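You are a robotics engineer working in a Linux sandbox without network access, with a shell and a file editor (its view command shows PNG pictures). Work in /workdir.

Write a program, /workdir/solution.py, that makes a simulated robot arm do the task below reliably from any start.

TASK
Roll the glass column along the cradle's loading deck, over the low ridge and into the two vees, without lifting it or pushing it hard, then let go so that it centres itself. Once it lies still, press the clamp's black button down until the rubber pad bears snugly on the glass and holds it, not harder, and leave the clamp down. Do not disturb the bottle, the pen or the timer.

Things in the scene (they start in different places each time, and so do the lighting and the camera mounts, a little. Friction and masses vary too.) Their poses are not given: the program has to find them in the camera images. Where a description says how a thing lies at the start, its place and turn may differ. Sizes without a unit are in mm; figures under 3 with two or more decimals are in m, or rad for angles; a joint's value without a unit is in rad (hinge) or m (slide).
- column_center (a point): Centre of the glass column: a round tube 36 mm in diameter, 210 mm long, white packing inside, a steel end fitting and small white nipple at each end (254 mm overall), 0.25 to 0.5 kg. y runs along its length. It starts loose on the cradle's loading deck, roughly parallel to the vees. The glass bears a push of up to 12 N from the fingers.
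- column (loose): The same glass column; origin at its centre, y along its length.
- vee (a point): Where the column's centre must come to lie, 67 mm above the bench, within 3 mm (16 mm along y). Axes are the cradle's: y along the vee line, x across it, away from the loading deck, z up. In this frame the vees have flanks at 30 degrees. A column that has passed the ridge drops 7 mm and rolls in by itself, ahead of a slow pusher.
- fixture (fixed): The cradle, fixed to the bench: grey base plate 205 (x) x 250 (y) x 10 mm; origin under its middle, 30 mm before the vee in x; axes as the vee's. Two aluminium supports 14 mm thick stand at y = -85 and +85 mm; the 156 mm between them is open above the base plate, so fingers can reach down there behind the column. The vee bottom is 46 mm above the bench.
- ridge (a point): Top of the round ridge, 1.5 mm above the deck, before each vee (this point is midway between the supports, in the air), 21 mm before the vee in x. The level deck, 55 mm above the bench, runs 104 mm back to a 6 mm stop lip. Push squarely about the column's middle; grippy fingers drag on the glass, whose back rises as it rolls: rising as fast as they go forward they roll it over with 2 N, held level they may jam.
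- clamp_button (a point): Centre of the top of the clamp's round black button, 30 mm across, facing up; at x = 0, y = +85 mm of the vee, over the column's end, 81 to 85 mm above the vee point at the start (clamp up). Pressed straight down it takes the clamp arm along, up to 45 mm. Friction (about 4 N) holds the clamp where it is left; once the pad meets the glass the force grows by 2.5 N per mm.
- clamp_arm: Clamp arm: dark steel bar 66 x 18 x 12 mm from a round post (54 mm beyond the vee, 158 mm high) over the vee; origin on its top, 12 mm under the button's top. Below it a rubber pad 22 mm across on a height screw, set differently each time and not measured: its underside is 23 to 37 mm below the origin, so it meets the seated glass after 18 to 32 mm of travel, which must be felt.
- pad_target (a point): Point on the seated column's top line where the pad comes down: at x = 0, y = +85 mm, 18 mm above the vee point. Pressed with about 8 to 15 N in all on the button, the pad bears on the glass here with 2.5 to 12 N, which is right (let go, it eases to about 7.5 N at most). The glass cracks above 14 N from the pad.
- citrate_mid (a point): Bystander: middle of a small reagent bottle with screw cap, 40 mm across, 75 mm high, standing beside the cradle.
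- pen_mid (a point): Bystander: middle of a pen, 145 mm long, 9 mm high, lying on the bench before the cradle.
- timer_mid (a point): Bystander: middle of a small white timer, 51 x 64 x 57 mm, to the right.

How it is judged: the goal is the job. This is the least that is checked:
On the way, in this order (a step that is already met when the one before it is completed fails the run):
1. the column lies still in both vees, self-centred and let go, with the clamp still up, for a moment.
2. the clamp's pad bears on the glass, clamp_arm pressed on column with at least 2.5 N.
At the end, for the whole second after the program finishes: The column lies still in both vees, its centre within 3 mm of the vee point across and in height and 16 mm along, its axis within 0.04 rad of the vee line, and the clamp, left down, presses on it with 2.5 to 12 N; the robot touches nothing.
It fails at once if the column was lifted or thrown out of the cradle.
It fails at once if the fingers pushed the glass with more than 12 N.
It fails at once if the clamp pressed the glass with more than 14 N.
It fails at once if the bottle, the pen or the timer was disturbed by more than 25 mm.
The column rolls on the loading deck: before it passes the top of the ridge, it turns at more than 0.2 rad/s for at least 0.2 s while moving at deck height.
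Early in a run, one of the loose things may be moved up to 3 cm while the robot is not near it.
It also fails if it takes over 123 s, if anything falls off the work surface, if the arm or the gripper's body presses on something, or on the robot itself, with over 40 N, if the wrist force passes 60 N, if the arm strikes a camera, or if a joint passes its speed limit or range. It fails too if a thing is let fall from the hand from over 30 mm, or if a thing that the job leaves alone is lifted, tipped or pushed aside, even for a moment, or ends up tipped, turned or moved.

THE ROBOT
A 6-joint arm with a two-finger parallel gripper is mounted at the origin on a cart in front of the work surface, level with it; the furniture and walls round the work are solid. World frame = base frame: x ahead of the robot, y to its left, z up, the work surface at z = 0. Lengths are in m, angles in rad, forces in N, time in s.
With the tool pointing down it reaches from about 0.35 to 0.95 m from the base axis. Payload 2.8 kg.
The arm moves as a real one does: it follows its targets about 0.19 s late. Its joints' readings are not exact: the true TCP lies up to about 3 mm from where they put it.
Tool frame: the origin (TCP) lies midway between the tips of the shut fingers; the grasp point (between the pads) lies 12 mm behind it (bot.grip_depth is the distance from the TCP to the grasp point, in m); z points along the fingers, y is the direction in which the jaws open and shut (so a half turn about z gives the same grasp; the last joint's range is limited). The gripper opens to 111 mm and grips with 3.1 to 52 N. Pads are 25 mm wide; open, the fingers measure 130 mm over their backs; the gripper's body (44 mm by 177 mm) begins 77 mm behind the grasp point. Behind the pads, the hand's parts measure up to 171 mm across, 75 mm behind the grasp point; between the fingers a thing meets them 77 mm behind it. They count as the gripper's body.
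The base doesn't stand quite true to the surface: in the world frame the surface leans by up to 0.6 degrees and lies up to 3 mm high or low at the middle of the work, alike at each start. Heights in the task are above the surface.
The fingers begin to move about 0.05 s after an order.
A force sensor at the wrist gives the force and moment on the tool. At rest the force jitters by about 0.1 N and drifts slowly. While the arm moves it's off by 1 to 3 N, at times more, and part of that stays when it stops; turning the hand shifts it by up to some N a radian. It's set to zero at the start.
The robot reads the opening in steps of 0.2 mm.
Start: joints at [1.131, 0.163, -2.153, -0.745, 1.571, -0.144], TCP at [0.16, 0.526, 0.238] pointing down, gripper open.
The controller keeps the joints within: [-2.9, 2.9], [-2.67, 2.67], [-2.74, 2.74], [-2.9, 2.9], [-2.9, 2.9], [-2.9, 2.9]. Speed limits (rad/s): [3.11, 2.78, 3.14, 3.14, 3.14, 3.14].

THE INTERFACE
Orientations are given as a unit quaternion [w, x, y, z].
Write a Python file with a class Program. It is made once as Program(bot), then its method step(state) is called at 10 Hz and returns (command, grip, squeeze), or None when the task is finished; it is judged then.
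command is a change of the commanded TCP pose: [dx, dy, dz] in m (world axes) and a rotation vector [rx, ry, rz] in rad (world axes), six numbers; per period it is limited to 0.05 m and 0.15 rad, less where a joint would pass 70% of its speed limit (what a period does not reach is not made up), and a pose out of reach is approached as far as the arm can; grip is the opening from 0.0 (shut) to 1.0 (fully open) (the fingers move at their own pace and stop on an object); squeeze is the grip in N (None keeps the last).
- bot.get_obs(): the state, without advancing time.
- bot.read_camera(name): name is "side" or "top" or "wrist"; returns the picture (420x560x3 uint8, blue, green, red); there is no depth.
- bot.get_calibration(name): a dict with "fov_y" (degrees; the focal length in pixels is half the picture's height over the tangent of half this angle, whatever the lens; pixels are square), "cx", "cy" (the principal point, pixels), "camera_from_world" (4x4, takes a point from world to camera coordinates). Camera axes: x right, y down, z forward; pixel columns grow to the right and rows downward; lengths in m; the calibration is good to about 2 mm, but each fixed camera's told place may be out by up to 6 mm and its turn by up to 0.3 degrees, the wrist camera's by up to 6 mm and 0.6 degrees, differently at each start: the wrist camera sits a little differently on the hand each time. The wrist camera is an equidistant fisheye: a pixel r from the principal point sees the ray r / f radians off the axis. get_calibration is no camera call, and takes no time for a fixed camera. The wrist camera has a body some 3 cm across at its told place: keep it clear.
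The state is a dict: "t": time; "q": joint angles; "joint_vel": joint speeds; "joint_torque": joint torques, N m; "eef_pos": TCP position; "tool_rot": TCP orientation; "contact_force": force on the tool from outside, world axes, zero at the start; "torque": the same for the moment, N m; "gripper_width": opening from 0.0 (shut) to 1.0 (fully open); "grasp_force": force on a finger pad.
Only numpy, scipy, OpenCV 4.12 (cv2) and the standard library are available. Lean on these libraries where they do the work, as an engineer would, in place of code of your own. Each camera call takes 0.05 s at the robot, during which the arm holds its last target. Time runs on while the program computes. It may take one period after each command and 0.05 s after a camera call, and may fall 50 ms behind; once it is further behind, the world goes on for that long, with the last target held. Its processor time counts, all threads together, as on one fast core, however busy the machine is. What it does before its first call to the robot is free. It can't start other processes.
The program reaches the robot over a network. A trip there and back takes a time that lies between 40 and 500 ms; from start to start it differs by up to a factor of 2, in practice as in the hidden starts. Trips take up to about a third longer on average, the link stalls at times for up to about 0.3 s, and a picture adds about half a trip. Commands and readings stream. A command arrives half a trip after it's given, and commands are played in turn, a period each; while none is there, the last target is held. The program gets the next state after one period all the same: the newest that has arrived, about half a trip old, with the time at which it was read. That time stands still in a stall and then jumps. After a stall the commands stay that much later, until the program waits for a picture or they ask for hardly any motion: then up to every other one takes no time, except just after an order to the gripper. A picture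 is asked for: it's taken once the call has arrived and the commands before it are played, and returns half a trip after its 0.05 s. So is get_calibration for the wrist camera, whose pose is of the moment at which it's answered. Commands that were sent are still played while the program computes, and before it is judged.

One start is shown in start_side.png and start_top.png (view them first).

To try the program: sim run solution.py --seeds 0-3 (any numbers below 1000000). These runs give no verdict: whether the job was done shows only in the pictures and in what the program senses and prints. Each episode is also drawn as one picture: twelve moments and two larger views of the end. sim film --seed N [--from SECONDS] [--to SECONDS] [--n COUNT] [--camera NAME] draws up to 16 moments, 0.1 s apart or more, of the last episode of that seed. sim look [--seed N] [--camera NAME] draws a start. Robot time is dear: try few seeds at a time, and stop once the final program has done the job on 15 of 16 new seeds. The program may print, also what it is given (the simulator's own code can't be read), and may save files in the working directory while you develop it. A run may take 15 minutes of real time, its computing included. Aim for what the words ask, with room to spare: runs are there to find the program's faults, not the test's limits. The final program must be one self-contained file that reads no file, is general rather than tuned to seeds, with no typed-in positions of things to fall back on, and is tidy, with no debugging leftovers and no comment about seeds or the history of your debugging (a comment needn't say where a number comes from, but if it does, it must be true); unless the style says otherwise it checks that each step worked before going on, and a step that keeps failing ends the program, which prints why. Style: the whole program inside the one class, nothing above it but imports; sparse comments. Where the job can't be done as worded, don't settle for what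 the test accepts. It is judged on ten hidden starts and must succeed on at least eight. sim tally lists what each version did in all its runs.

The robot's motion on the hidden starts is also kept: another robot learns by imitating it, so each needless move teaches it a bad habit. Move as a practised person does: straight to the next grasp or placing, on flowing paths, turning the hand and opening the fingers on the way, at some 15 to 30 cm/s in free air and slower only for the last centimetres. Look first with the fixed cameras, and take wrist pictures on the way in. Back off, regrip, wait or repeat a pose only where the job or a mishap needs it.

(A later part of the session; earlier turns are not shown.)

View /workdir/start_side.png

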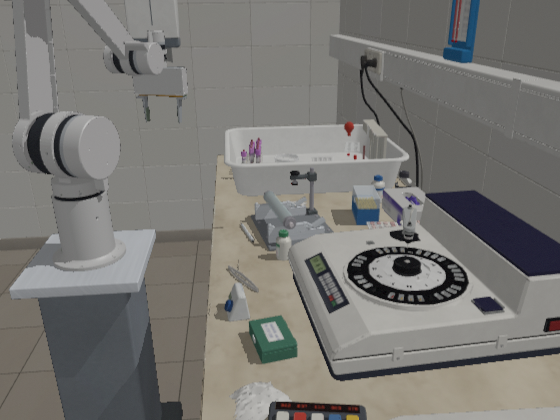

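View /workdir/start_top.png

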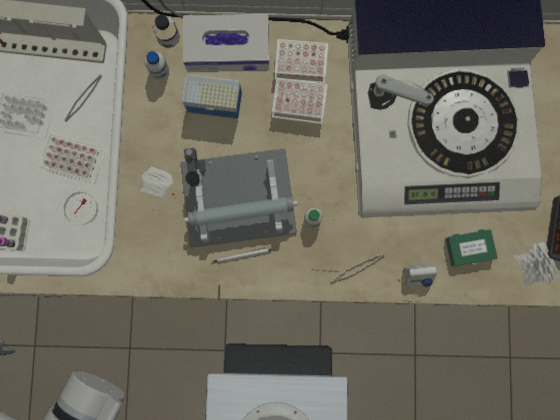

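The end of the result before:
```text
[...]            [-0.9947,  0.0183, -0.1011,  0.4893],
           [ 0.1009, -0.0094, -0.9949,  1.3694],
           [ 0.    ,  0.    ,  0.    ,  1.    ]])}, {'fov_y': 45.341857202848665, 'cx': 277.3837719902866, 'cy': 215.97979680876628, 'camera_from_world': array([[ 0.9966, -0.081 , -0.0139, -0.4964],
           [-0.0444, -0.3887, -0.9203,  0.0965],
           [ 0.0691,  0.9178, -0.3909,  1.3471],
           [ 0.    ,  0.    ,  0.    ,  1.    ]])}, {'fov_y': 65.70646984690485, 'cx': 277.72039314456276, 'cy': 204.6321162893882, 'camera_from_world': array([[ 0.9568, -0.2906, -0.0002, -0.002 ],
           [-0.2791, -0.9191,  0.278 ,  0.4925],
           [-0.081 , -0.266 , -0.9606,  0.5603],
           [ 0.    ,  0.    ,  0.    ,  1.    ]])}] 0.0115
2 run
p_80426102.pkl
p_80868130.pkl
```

```bash
cd /workdir; mkdir -p looks; for s in $(seq 10 33); do p=$(sim look --seed $s --camera top | awk '{print $2}'); cp $p looks/$s.png; done; python3 -c "
import cv2,numpy as np
I=[cv2.resize(cv2.imread(f'looks/{k}.png')[100:300,130:360],None,fx=1.3,fy=1.3) for k in range(10,34)]
cv2.imwrite('a.png',np.vstack([np.hstack(I[k:k+6]) for k in range(0,24,6)]))
import pickle
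d=pickle.load(open('data/p_80868130.pkl','rb'))
cv2.imwrite('b.png',cv2.resize(d['wrist'][0][200:380],None,fx=3,fy=3,interpolation=cv2.INTER_CUBIC))
"
```

View /workdir/a.png

View /workdir/b.png

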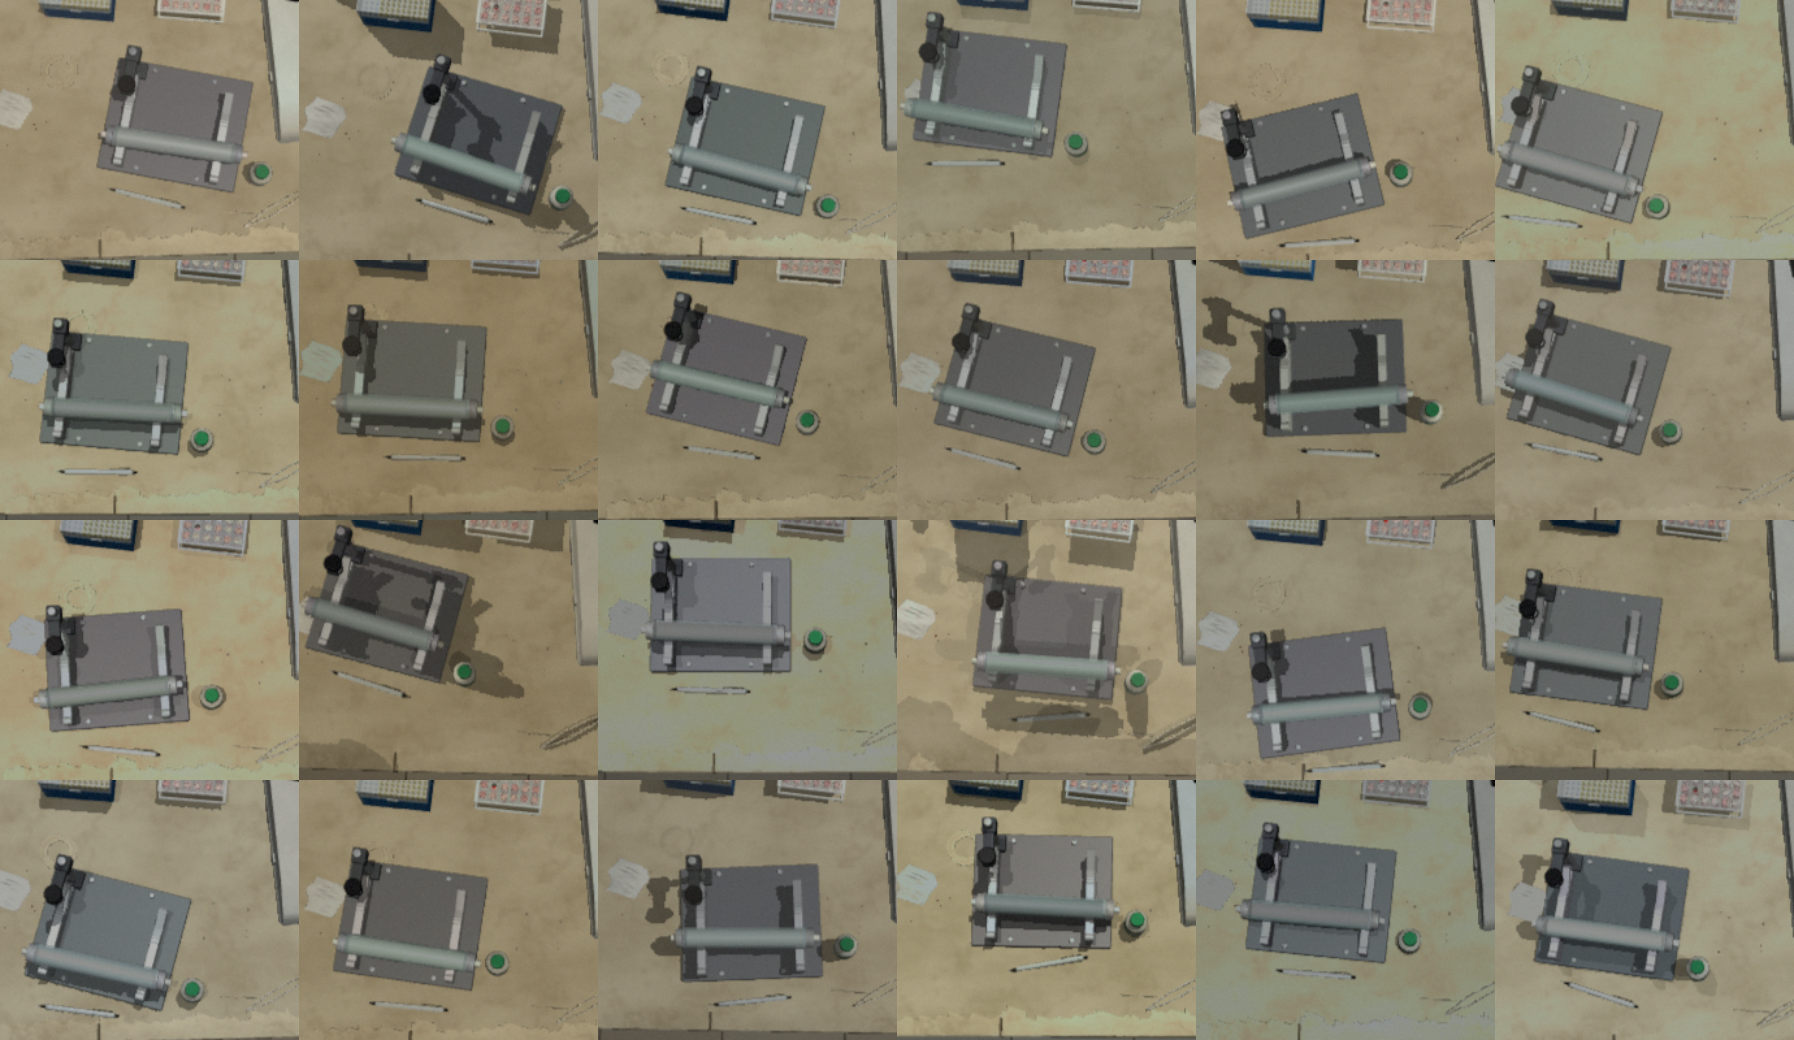

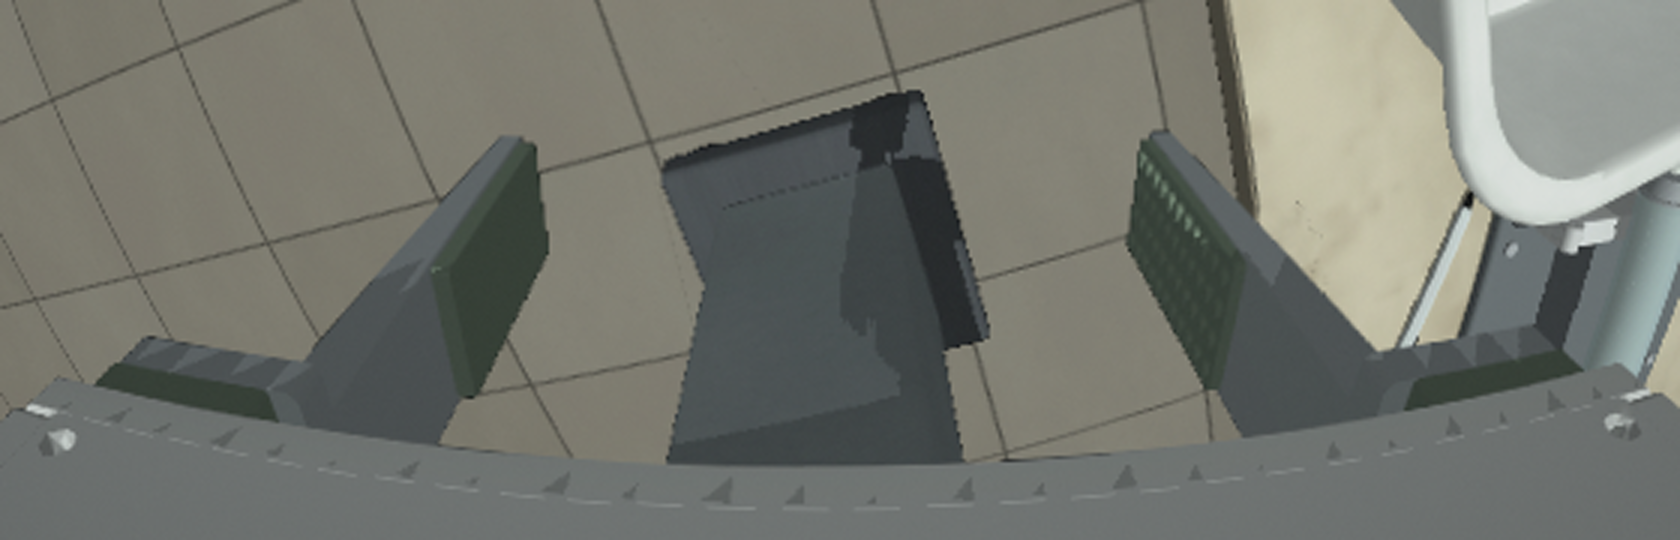

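```bash
cd /workdir; cat > vis.py <<'E'
import cv2
import numpy as np
from scipy.ndimage import map_coordinates
from scipy.optimize import least_squares
from scipy.spatial.transform import Rotation


class Program:
    PLATE = (-0.1325, 0.0725, 0.125, 0.010)

    @staticmethod
    def project(cam, points):
        T = cam["camera_from_world"]
        p = points @ T[:3, :3].T + T[:3, 3]
        f = 210 / np.tan(np.radians(cam["fov_y"]) / 2)
        if cam.get("fisheye"):
            r = np.hypot(p[..., 0], p[..., 1]) + 1e-12
            scale = np.arctan2(r, p[..., 2]) / r
        else:
            scale = 1 / p[..., 2]
        return f * p[..., :2] * scale[..., None] + [cam["cx"], cam["cy"]]

    @staticmethod
    def to_world(pose, points):
        return np.asarray(points) @ Rotation.from_euler("z", pose[3]).as_matrix().T + pose[:3]

    @staticmethod
    def sample(image, pixels):
        uv = pixels.astype(np.float32)
        return cv2.remap(image, uv[..., 0], uv[..., 1], cv2.INTER_LINEAR, borderMode=cv2.BORDER_REPLICATE)

    @staticmethod
    def yellowness(picture):
        b, g, r = cv2.split(cv2.GaussianBlur(picture.astype(np.float32), (0, 0), 0.8) + 8)
        return np.log((r + g) / (2 * b))

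    def search_cradle(self, picture, cam):
        back, front, half, top = self.PLATE
        cell = 0.004
        u, v = np.meshgrid(np.arange(-0.4, 0.4, cell), np.arange(-0.4, 0.4, cell), indexing="ij")
        grid = np.dstack([u, v, np.full_like(u, top)])
        cue = self.yellowness(picture) + 0.2 * np.log(picture.mean(axis=2, dtype=np.float32) + 8)
        rim = 5
        template = np.pad(np.zeros((round((front - back) / cell), round(2 * half / cell)), np.float32), rim, constant_values=1)
        best = (-1, None)
        for yaw in np.radians(np.arange(-45, 46, 3)):
            frame = np.array([0.6, 0, 0, yaw])
            view = self.sample(cue, self.project(cam, self.to_world(frame, grid)))
            _, score, _, (j, i) = cv2.minMaxLoc(cv2.matchTemplate(view, template, cv2.TM_CCOEFF_NORMED))
            if score > best[0]:
                origin = [u[i, j] + (rim - 0.5) * cell - back, v[i, j] + (rim - 0.5) * cell + half, 0]
                best = (score, np.append(self.to_world(frame, origin), yaw))
        return best

    def fit_plate(self, picture, cam, pose, reaches, free):
        back, front, half, top = self.PLATE
        xs, ys = np.linspace(back + 0.008, front - 0.008, 40), np.linspace(-half + 0.008, half - 0.008, 48)
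        edge = np.array([[x, s * half, top, 0, s, 0] for s in (-1, 1) for x in xs]
                        + [[x, y, top, s, 0, 0] for x, s in ((back, -1), (front, 1)) for y in ys])
        points, outward = edge[:, :3], edge[:, 3:]
        along = np.cross(outward, [0, 0, 1])
        cue = self.yellowness(picture)
        pose = pose.copy()
        for reach in reaches:
            offsets = np.linspace(-reach, reach, 41)
            def at(p, d):
                return self.sample(cue, self.project(cam, self.to_world(pose, p[:, None] + (offsets + d)[:, None] * outward[:, None])))
            rise = np.mean([at(points + a * along, 0.0015) - at(points + a * along, -0.0015) for a in (-0.002, 0, 0.002)], axis=0)
            hit = self.project(cam, self.to_world(pose, points + offsets[rise.argmax(axis=1), None] * outward))
            tangent = self.project(cam, self.to_world(pose, points + 0.001 * along)) - self.project(cam, self.to_world(pose, points))
            normal = tangent[:, ::-1] * [1, -1] / np.linalg.norm(tangent, axis=1, keepdims=True)
            strong = rise.max(axis=1) > 0.4 * np.percentile(rise.max(axis=1), 75)
            def misfit(values):
                pose[free] = values
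                return ((self.project(cam, self.to_world(pose, points)) - hit) * normal).sum(axis=1)[strong]
            fit = least_squares(misfit, pose[free], loss="cauchy", f_scale=0.7, x_scale=0.01)
            pose[free] = fit.x
        return pose, np.sum(np.abs(fit.fun) < 1) / len(points)
E
cat > t1.py <<'E'
from vis import *
import pickle,time
P=Program(); cam=pickle.load(open('data/p_80868130.pkl','rb'))['top'][1]
out=[]
for k in range(10,34):
    im=cv2.imread(f'looks/{k}.png'); t=time.process_time()
    s,p=P.search_cradle(im,cam); t1=time.process_time()-t
    p2,q=P.fit_plate(im,cam,p,(0.012,0.006),[0,1,3])
    print(k,round(s,2),p.round(3),(p2-p).round(4),round(q,2),round(t1,2),round(time.process_time()-t,2))
    c=P.project(cam,P.to_world(p2,[[-.1325,-.125,.01],[.0725,-.125,.01],[.0725,.125,.01],[-.1325,.125,.01],[0,.085,.15]]))
    im=cv2.resize(im,None,fx=1.5,fy=1.5); c=((c+.5)*1.5-.5).round().astype(np.int32)
    cv2.polylines(im,[c[:4]],True,(0,0,255)); cv2.circle(im,c[4],2,(0,255,255),-1)
    out.append(im[150:450,200:520])
cv2.imwrite('a.png',np.vstack([np.hstack(out[k:k+6]) for k in range(0,24,6)]))
E
python3 t1.py
```

View /workdir/a.png

```text
10 0.9 [ 0.6    0.035  0.    -0.157] [ 0.0008 -0.001   0.     -0.0251] 0.51 0.07 0.09
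11 0.84 [ 0.572  0.021  0.    -0.314] [-0.0008  0.001   0.      0.0218] 0.91 0.07 0.08
12 0.89 [ 0.562  0.081  0.    -0.209] [-0.0002 -0.0034  0.     -0.0096] 0.49 0.07 0.09
13 0.88 [ 0.658  0.182  0.    -0.105] [-0.0001 -0.0001  0.     -0.0147] 0.86 0.07 0.08
14 0.88 [0.524 0.169 0.    0.262] [ 0.001  -0.002   0.     -0.0189] 0.9 0.07 0.08
15 0.88 [ 0.555  0.193  0.    -0.262] [-0.0007 -0.0018  0.      0.0009] 0.84 0.07 0.08
16 0.84 [ 0.586  0.145  0.    -0.105] [0.0017 0.0004 0.     0.0182] 0.49 0.08 0.1
17 0.9 [ 0.606  0.147  0.    -0.052] [ 0.0008 -0.0005  0.     -0.0039] 0.91 0.08 0.1
18 0.86 [ 0.617  0.115  0.    -0.262] [0.0015 0.0019 0.     0.0206] 0.52 0.07 0.09
19 0.91 [ 0.597  0.132  0.    -0.262] [0.0027 0.0023 0.     0.0186] 0.52 0.07 0.08
20 0.85 [0.613 0.108 0.    0.052] [-0.0006 -0.0044  0.     -0.0172] 0.72 0.07 0.09
21 0.87 [ 0.604  0.176  0.    -0.262] [-0.0001  0.      0.     -0.0066] 0.52 0.07 0.09
22 0.85 [0.555 0.145 0.    0.052] [0.0012 0.0029 0.     0.0274] 0.5 0.07 0.08
23 0.81 [ 0.661  0.186  0.    -0.262] [-0.001   0.0014  0.      0.0035] 0.55 0.07 0.08
24 0.8 [0.655 0.135 0.    0.   ] [-0.002  -0.0022  0.      0.0066] 0.9 0.07 0.08
25 0.9 [ 0.615  0.078  0.    -0.105] [-0.0007  0.0018  0.      0.0061] 0.54 0.07 0.09
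26 0.89 [0.513 0.127 0.    0.105] [0.0016 0.0012 0.     0.0275] 0.52 0.07 0.08
27 0.84 [ 0.599  0.185  0.    -0.157] [0.0004 0.0002 0.     0.0324] 0.51 0.07 0.09
28 0.86 [ 0.54   0.152  0.    -0.262] [ 0.0004 -0.0031  0.      0.0058] 0.91 0.07 0.09
29 0.87 [ 0.565  0.146  0.    -0.157] [0.0003 0.0012 0.     0.016 ] 0.51 0.07 0.09
30 0.9 [0.566 0.081 0.    0.052] [ 0.0022 -0.      0.     -0.0112] 0.5 0.07 0.08
31 0.83 [0.623 0.091 0.    0.   ] [ 0.0023 -0.0023  0.     -0.0205] 0.51 0.07 0.09
32 0.84 [ 0.607  0.123  0.    -0.105] [0.0016 0.0019 0.     0.0016] 0.52 0.07 0.09
33 0.84 [ 0.58   0.136  0.    -0.157] [0.0021 0.0027 0.     0.018 ] 0.53 0.07 0.09
```

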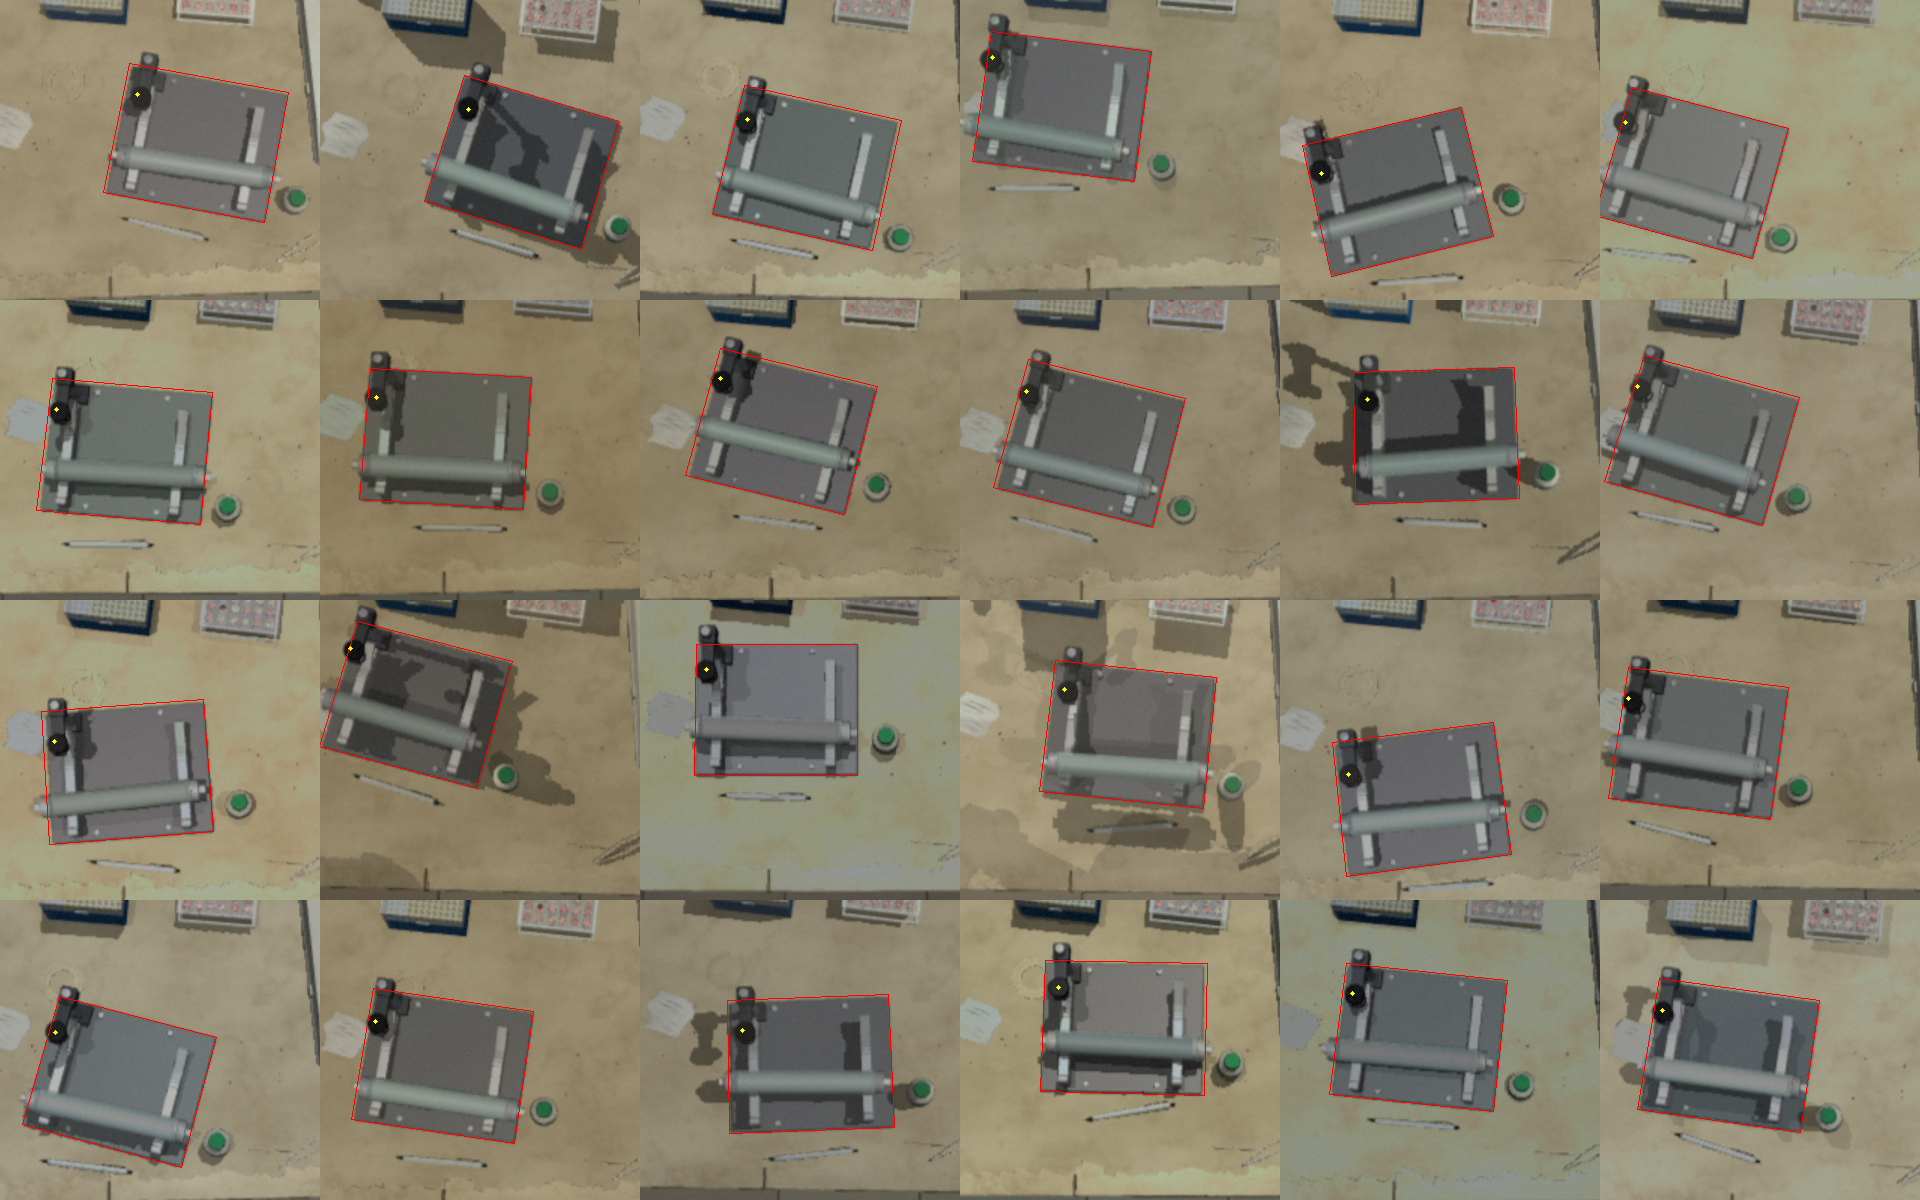

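```bash
cd /workdir; cp vis.py probe2.py; cat >> probe2.py <<'E'

    def __init__(self, bot):
        self.bot = bot; self.run = self.job(); self.grip = 1.0
    def step(self, state):
        self.state = state
        return next(self.run, None)
    def move(self, p, R, T, grip):
        p0, R0, g0 = self.pos, self.rot, self.grip
        rv = (R * R0.inv()).as_rotvec(); n = round(T * 10); s0 = 0
        for k in range(1, n + 1):
            s = 0.5 - 0.5 * np.cos(np.pi * k / n)
            yield np.r_[(p - p0) * (s - s0), rv * (s - s0)], grip, 20
            s0 = s
        self.pos, self.rot, self.grip = p, R, grip
    def snap(self, tag, names):
        for _ in range(4): yield np.zeros(6), self.grip, None
        d = {}
        for n in names:
            im = self.bot.read_camera(n); st = self.bot.get_obs()
            d[n] = (im, self.bot.get_calibration(n), st)
        self.log[tag] = d
        print(tag, st['t'], st['eef_pos'] - self.pos, st['contact_force'], st['gripper_width'], st['q'].round(2))
    def job(self):
        import pickle
        self.log = {}
        st = self.state
        self.pos, self.rot = st['eef_pos'], Rotation.from_quat(np.roll(st['tool_rot'], -1))
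        im, cam = self.bot.read_camera('top'), self.bot.get_calibration('top')
        s, p = self.search_cradle(im, cam)
        p, q = self.fit_plate(im, cam, p, (0.012, 0.006), [0, 1, 3])
        print(s, p, q); self.log['pose'] = p; self.log['top'] = im, cam
        R = Rotation.from_euler('z', p[3]) * Rotation.from_euler('y', -15, degrees=True) * Rotation.from_euler('x', np.pi)
        yield from self.move(self.to_world(p, [-0.115, 0, 0.125]), R, 3.2, 0.55)
        yield from self.snap('hover', ['wrist', 'side'])
        R = Rotation.from_euler('z', p[3]) * Rotation.from_euler('x', np.pi)
        yield from self.move(self.to_world(p, [-0.04, 0.02, 0.18]), R, 1.0, 0.0)
        yield from self.move(self.to_world(p, [0, 0.085, 0.18]), R, 0.8, 0.0)
        yield from self.snap('button', ['wrist', 'side'])
        pickle.dump(self.log, open('/workdir/data/h_%d.pkl' % im.sum(), 'wb')); print(im.sum())
E
sim run probe2.py --seeds 0-2; python3 -c "
import cv2,numpy as np,pickle,glob
D=[pickle.load(open(f,'rb')) for f in sorted(glob.glob('data/h_*'))]
cv2.imwrite('a.png',np.vstack([np.hstack([d['hover']['wrist'][0],d['button']['wrist'][0],cv2.resize(d['hover']['side'][0][100:268,180:404],None,fx=2.5,fy=2.5)]) for d in D]))"
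```

View /workdir/a.png

```text
seed 0: ran (12.26 s, 0.09 s of it while the program computed)
  peaks (forces smoothed over 0.04 s; joint_speed as a share of its limit): {'wrist_N': 0.7, 'joint_speed': 0.38}
  printed:
    0.8102233409881592 [ 0.57588951  0.17053488  0.         -0.29249076] 0.8465909090909091
    hover 6.3083 [0.00016278 0.00038146 0.00057913] [-0.1277426  -0.45555818 -0.11035409] 0.5497116077865898 [ 0.33  0.55 -2.52 -1.71  1.42  0.6 ]
    button 10.7083 [0.00010875 0.00051628 0.00056057] [ 0.11832935 -0.78175131 -0.12956021] 0.003983417447728912 [ 0.28  0.47 -1.92 -0.82  1.57  0.57]
    80868130
seed 1: ran (12.74 s, 0.08 s of it while the program computed)
  peaks (forces smoothed over 0.04 s; joint_speed as a share of its limit): {'wrist_N': 0.82, 'joint_speed': 0.43}
  printed:
    0.8711500763893127 [0.59171531 0.14008196 0.         0.26659676] 0.9034090909090909
    hover 6.6833 [0.0001856  0.00040529 0.00063405] [-0.44067237  0.24476203  0.11087877] 0.5497116077865898 [ 0.04  0.59 -2.6  -1.87  1.63 -0.22]
    button 11.1583 [0.00010041 0.00037096 0.00019661] [-0.21945592  0.09026531 -0.25193889] 0.003983417447728912 [ 0.24  0.4  -2.05 -0.87  1.57 -0.02]
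    80426102
seed 2: ran (11.47 s, 0.08 s of it while the program computed)
  peaks (forces smoothed over 0.04 s; joint_speed as a share of its limit): {'wrist_N': 0.69, 'joint_speed': 0.42}
  printed:
    0.8496792912483215 [ 0.60957722  0.03439038  0.         -0.24787071] 0.9375
    hover 5.925 [0.0002102  0.00045118 0.00061423] [-0.14821625 -0.0428532   0.46735995] 0.5497116077865898 [-0.    0.58 -2.56 -1.83  1.51  0.24]
    button 9.95 [0.00012835 0.00045947 0.00032121] [ 0.0023147  -0.13587386 -0.22472914] 0.003983417447728912 [ 0.06  0.45 -1.95 -0.84  1.57  0.31]
    81665978
seed 0 drawn, picture: /workdir/pics/film_5_0.png
seed 1 drawn, picture: /workdir/pics/film_5_1.png
seed 2 drawn, picture: /workdir/pics/film_5_2.png
3 run
```

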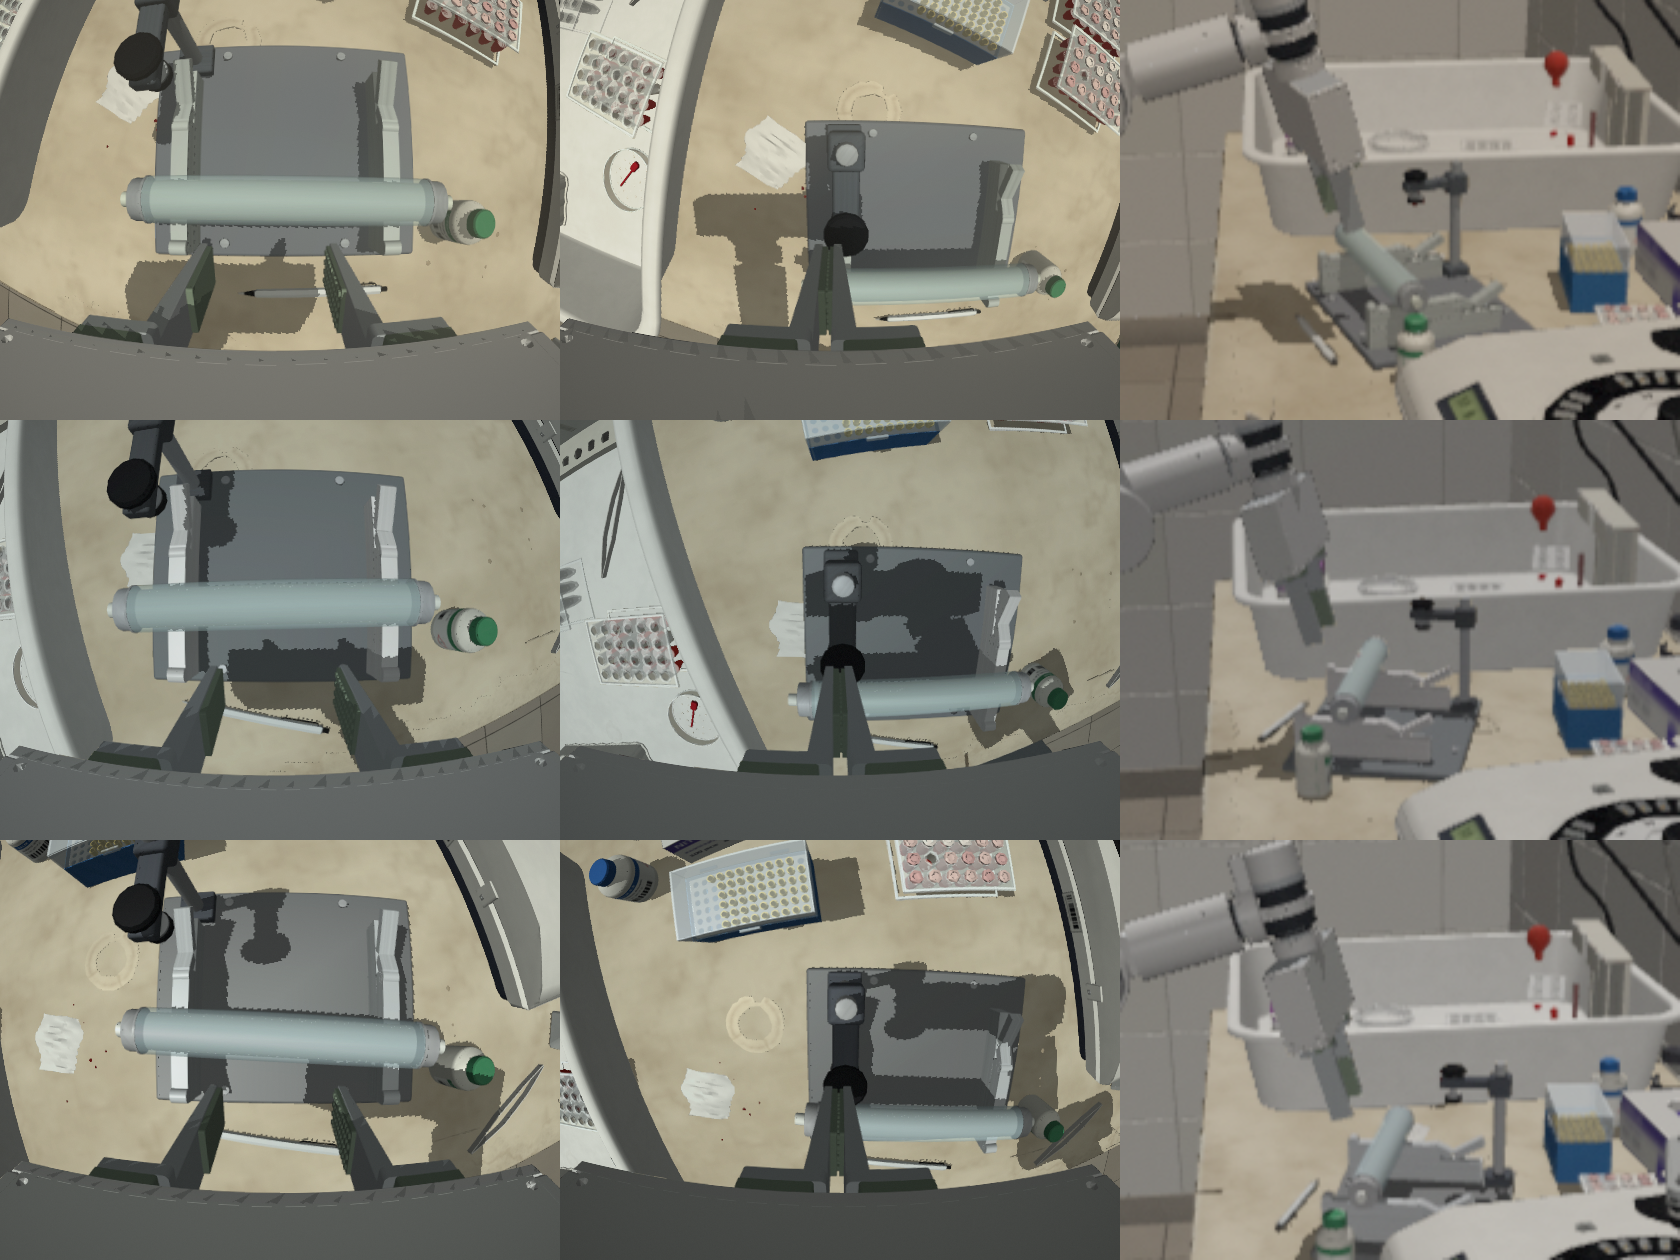

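```bash
cd /workdir; cat > t2.py <<'E'
from vis import *
import pickle,glob
np.set_printoptions(precision=4,suppress=True)
P=Program(); out=[]
def tool(st):
    T=np.eye(4);T[:3,:3]=Rotation.from_quat(np.roll(st['tool_rot'],-1)).as_matrix();T[:3,3]=st['eef_pos'];return T
for f in sorted(glob.glob('data/h_*')):
    d=pickle.load(open(f,'rb'))
    print(f,'top',d['pose'], P.fit_plate(*d['top'],d['pose'],(0.006,0.004),[0,1,2,3]))
    for tag in ('hover','button'):
        im,cam,st=d[tag]['wrist']; cam=dict(cam,fisheye=True)
        print(tag,P.fit_plate(im,cam,d['pose'],(0.02,0.008,0.004),[0,1,2,3]))
    im,cam,st=d['hover']['wrist']; cam=dict(cam,fisheye=True)
    M=cam['camera_from_world']@tool(st); print(np.linalg.inv(M)[:3])
    w=st['gripper_width']*.111/2
    c=P.project(dict(cam,camera_from_world=M),np.array([[x,s*w,z] for s in(-1,1) for x in(-.0125,.0125) for z in (0,-.035,-.06)]))
    im=cv2.resize(cv2.convertScaleAbs(im[230:370,130:430],alpha=1.7),None,fx=5,fy=5,interpolation=cv2.INTER_CUBIC)
    for u in ((c-[130,230]+.5)*5).astype(int): cv2.circle(im,u,3,(0,0,255),-1)
    out.append(im)
cv2.imwrite('a.png',np.vstack(out))
E
python3 t2.py
```

View /workdir/a.png

```text
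data/h_80426102.pkl top [0.5917 0.1401 0.     0.2666] (array([ 0.5938,  0.141 , -0.0142,  0.2672]), np.float64(0.9318181818181818))
hover (array([ 0.5929,  0.1325, -0.0042,  0.2657]), np.float64(0.7784090909090909))
button (array([ 0.5937,  0.133 , -0.0033,  0.2684]), np.float64(0.6193181818181818))
[[ 0.0001 -0.961  -0.2766  0.0791]
 [ 1.      0.0001  0.0001  0.0017]
 [-0.0001 -0.2766  0.961  -0.1634]]
data/h_80868130.pkl top [ 0.5759  0.1705  0.     -0.2925] (array([ 0.577 ,  0.1714, -0.0102, -0.2928]), np.float64(0.8579545454545454))
hover (array([ 0.5684,  0.1671, -0.0032, -0.2914]), np.float64(0.6647727272727273))
button (array([ 0.5688,  0.1679, -0.0041, -0.2895]), np.float64(0.7045454545454546))
[[ 0.0008 -0.9609 -0.2767  0.0791]
 [ 1.      0.0007  0.0006  0.0016]
 [-0.0004 -0.2767  0.9609 -0.1633]]
data/h_81665978.pkl top [ 0.6096  0.0344  0.     -0.2479] (array([ 0.6108,  0.0347, -0.0076, -0.2465]), np.float64(0.9375))
hover (array([ 0.5996,  0.0279, -0.0056, -0.2555]), np.float64(0.7102272727272727))
button (array([ 0.5992,  0.0287, -0.0037, -0.2549]), np.float64(0.6931818181818182))
[[ 0.0007 -0.9609 -0.2769  0.0791]
 [ 1.      0.0008 -0.0002  0.0016]
 [ 0.0004 -0.2769  0.9609 -0.1633]]
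```

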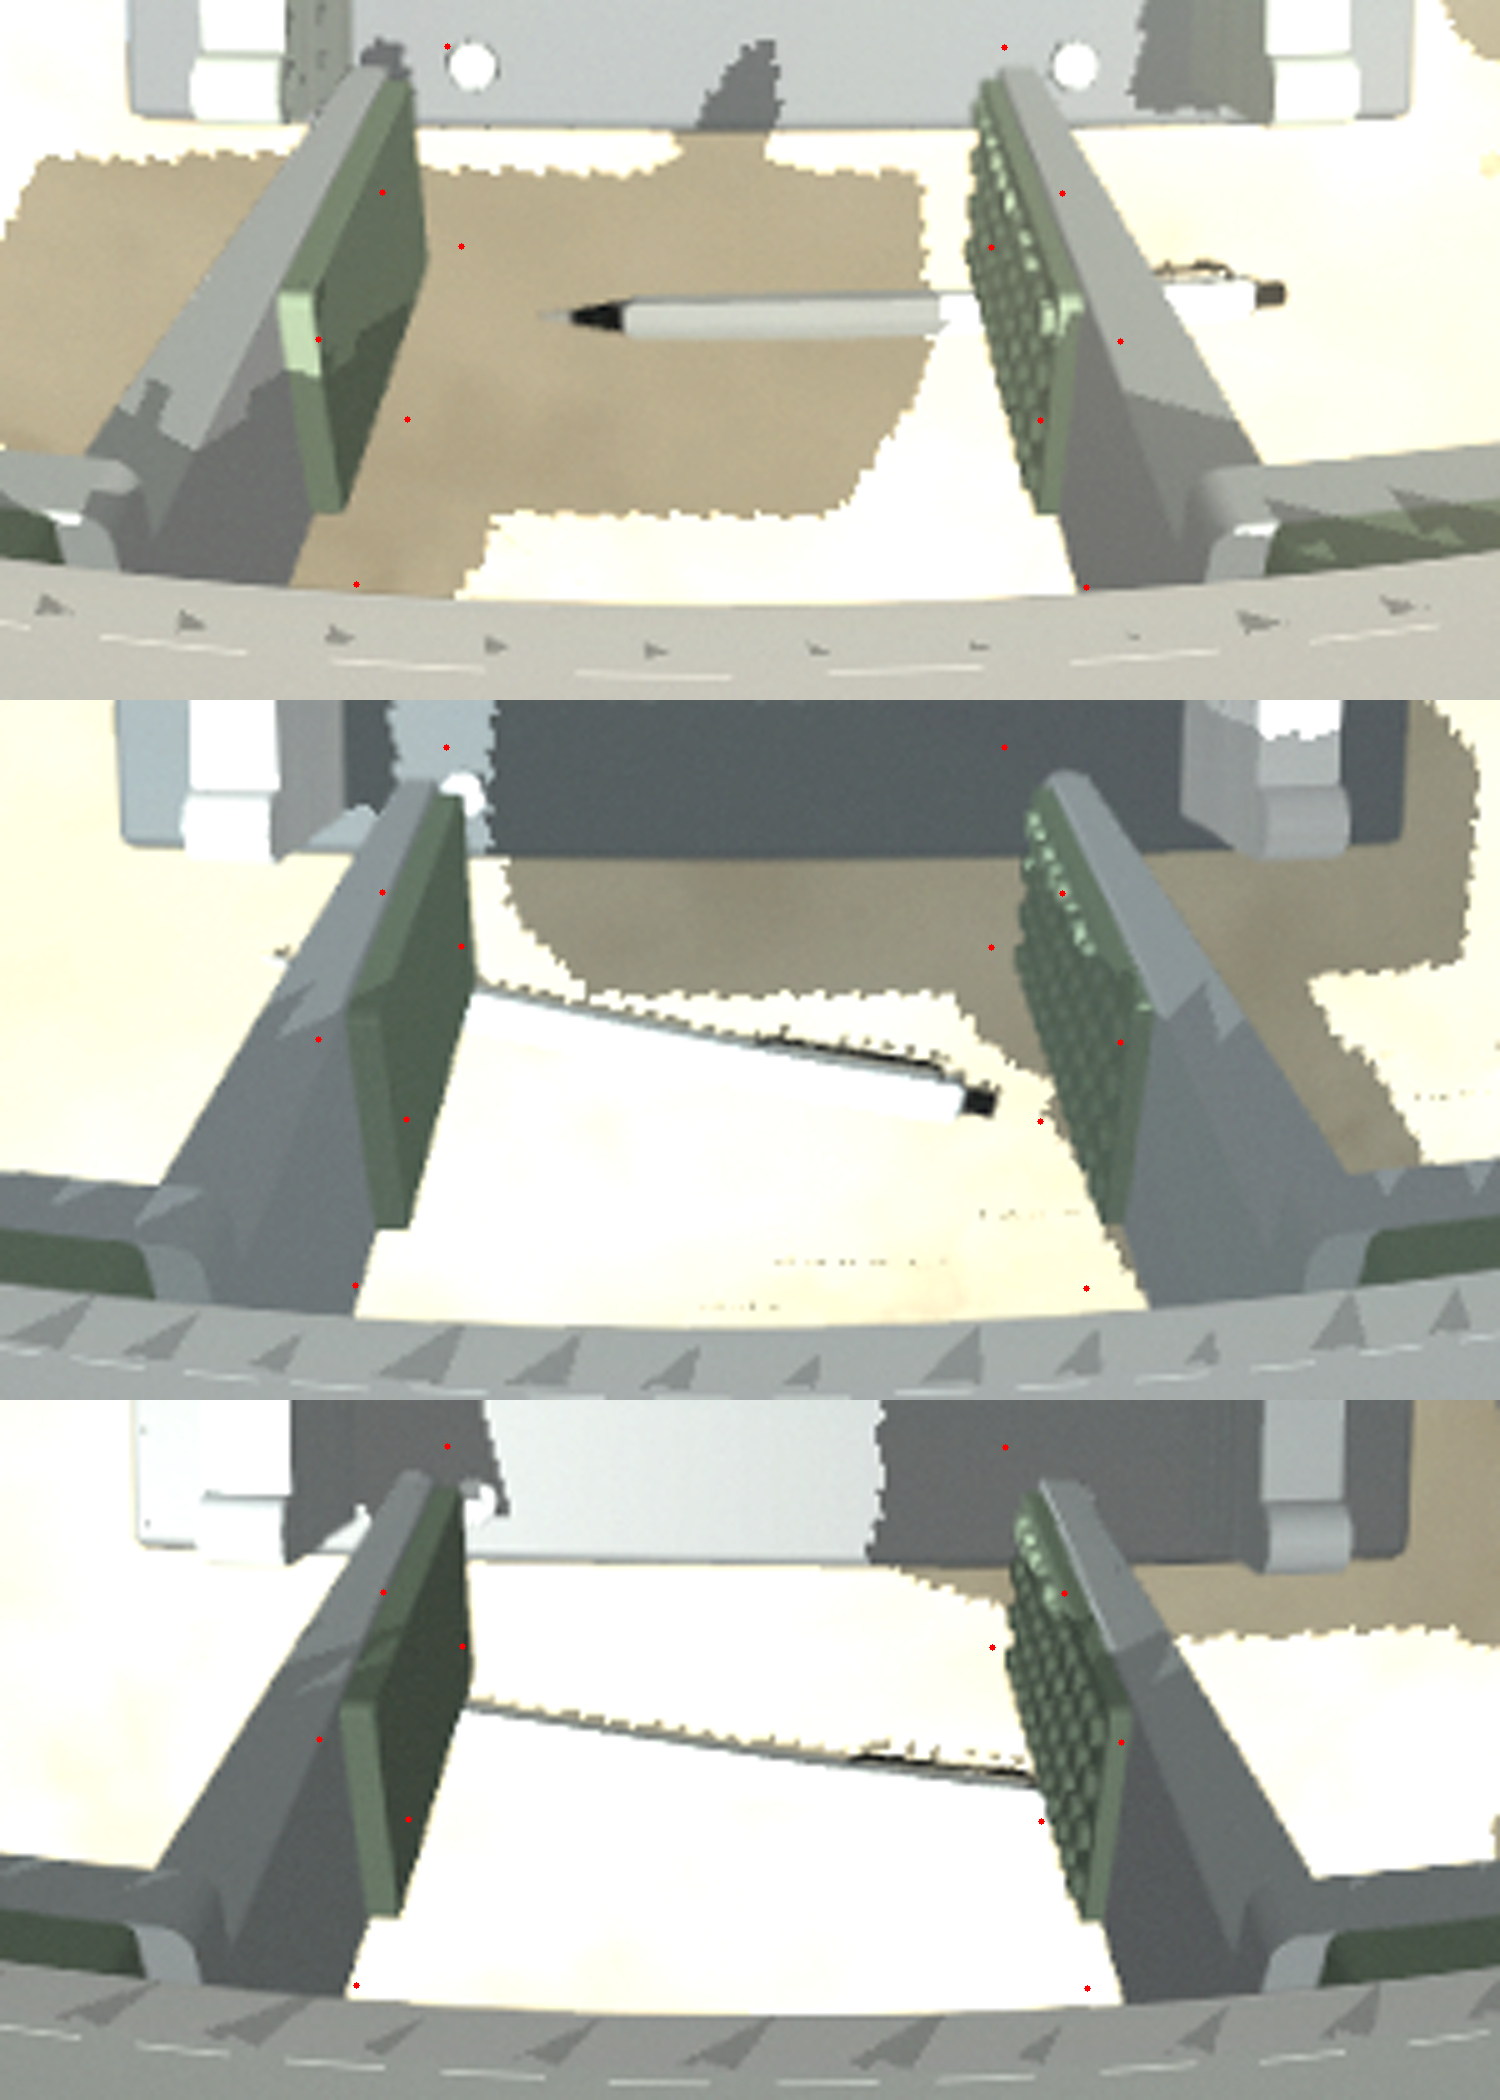

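```bash
cd /workdir; cat > t3.py <<'E'
from vis import *
import pickle,glob
np.set_printoptions(precision=4,suppress=True)
P=Program()
def tool(st):
    T=np.eye(4);T[:3,:3]=Rotation.from_quat(np.roll(st['tool_rot'],-1)).as_matrix();T[:3,3]=st['eef_pos'];return T
S=[pickle.load(open('data/p_80868130.pkl','rb'))['st']]
D=[pickle.load(open(f,'rb')) for f in sorted(glob.glob('data/h_*'))]
for d in D: S+=[d[t]['wrist'][2] for t in('hover','button')]
def fk(p,q):
    h,a,b,c,lat,e,o2,o3=p
    t2=q[1]; t3=q[1]-q[2]; t4=t3+q[3]
    r=a*np.sin(t2+o2)+b*np.sin(t3+o3)+c*np.sin(t4); z=h+a*np.cos(t2+o2)+b*np.cos(t3+o3)+c*np.cos(t4)
    return np.array([r*np.cos(q[0])-lat*np.sin(q[0]),r*np.sin(q[0])+lat*np.cos(q[0]),z])
f=least_squares(lambda p:np.concatenate([fk([*p,0,0],s['q'])+p[5]*tool(s)[:3,2]-s['eef_pos'] for s in S]),[.2,.4,.4,.1,0,.3]);print(f.x,abs(f.fun).max())
p=f.x
for tilt in (0,8,12,15):
  for z in (.125,.025):
    h,a,b,c,lat,e=p; t=np.radians(tilt)
    o=[]
    for r in (.40,.42,.44,.46,.48,.5):
        wr=r-e*np.sin(t)-c*np.cos(t); wz=z+e*np.cos(t)-c*np.sin(t)-h
        o.append(np.arccos((wr**2+wz**2-a*a-b*b)/(2*a*b)))
    print(tilt,z,np.round(o,2))
# hand-picked pad corners
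pts=[[(412,82),(427,262),(312,295),(345,512),(985,82),(968,245),(1062,298),(1040,513)],
[(462,797-700),(477,980-700),(380,1012-700),(408,1228-700),(1028,797-700),(1015,965-700),(1135,1005-700),(1103,1224-700)],
[(461,1487-1400),(473,1672-1400),(372,1702-1400),(400,1917-1400),(1018,1490-1400),(1005,1660-1400),(1113,1705-1400),(1082,1920-1400)]]
for d,u in zip(D,pts):
    im,cam,st=d['hover']['wrist']; M=cam['camera_from_world']@tool(st); cam=dict(cam,fisheye=True,camera_from_world=M)
    u=np.array(u)/5-.5+[130,230]; w=st['gripper_width']*.111/2
    g=lambda v:(P.project(cam,np.array([[x,s*w,z] for s in(-1,1) for z in (0,-v[3]) for x in(v[4],-v[4])])+v[:3])-u).ravel()
    f=least_squares(g,[0,0,0,.045,.0125]);print(f.x,abs(f.fun).max())
E
python3 t3.py
```

```text
[0.2974 0.4161 0.3506 0.2192 0.0791 0.2319] 5.468880903691797e-10
0 0.125 [2.67 2.61 2.56 2.5  2.45 2.39]
0 0.025 [2.68 2.63 2.57 2.52 2.46 2.4 ]
8 0.125 [2.78 2.72 2.66 2.61 2.55 2.49]
8 0.025 [2.74 2.68 2.63 2.58 2.52 2.47]
12 0.125 [2.82 2.76 2.71 2.65 2.59 2.53]
12 0.025 [2.74 2.69 2.64 2.59 2.54 2.49]
15 0.125 [2.85 2.79 2.73 2.68 2.62 2.56]
15 0.025 [2.74 2.69 2.65 2.6  2.55 2.5 ]
[-0.0001 -0.0029 -0.0049  0.0462  0.011 ] 2.5856233005941363
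[-0.0015  0.0027 -0.0058  0.0452  0.0112] 1.8312488961086615
[-0.0023  0.0016 -0.0025  0.0463  0.0113] 1.4440646129535253
```

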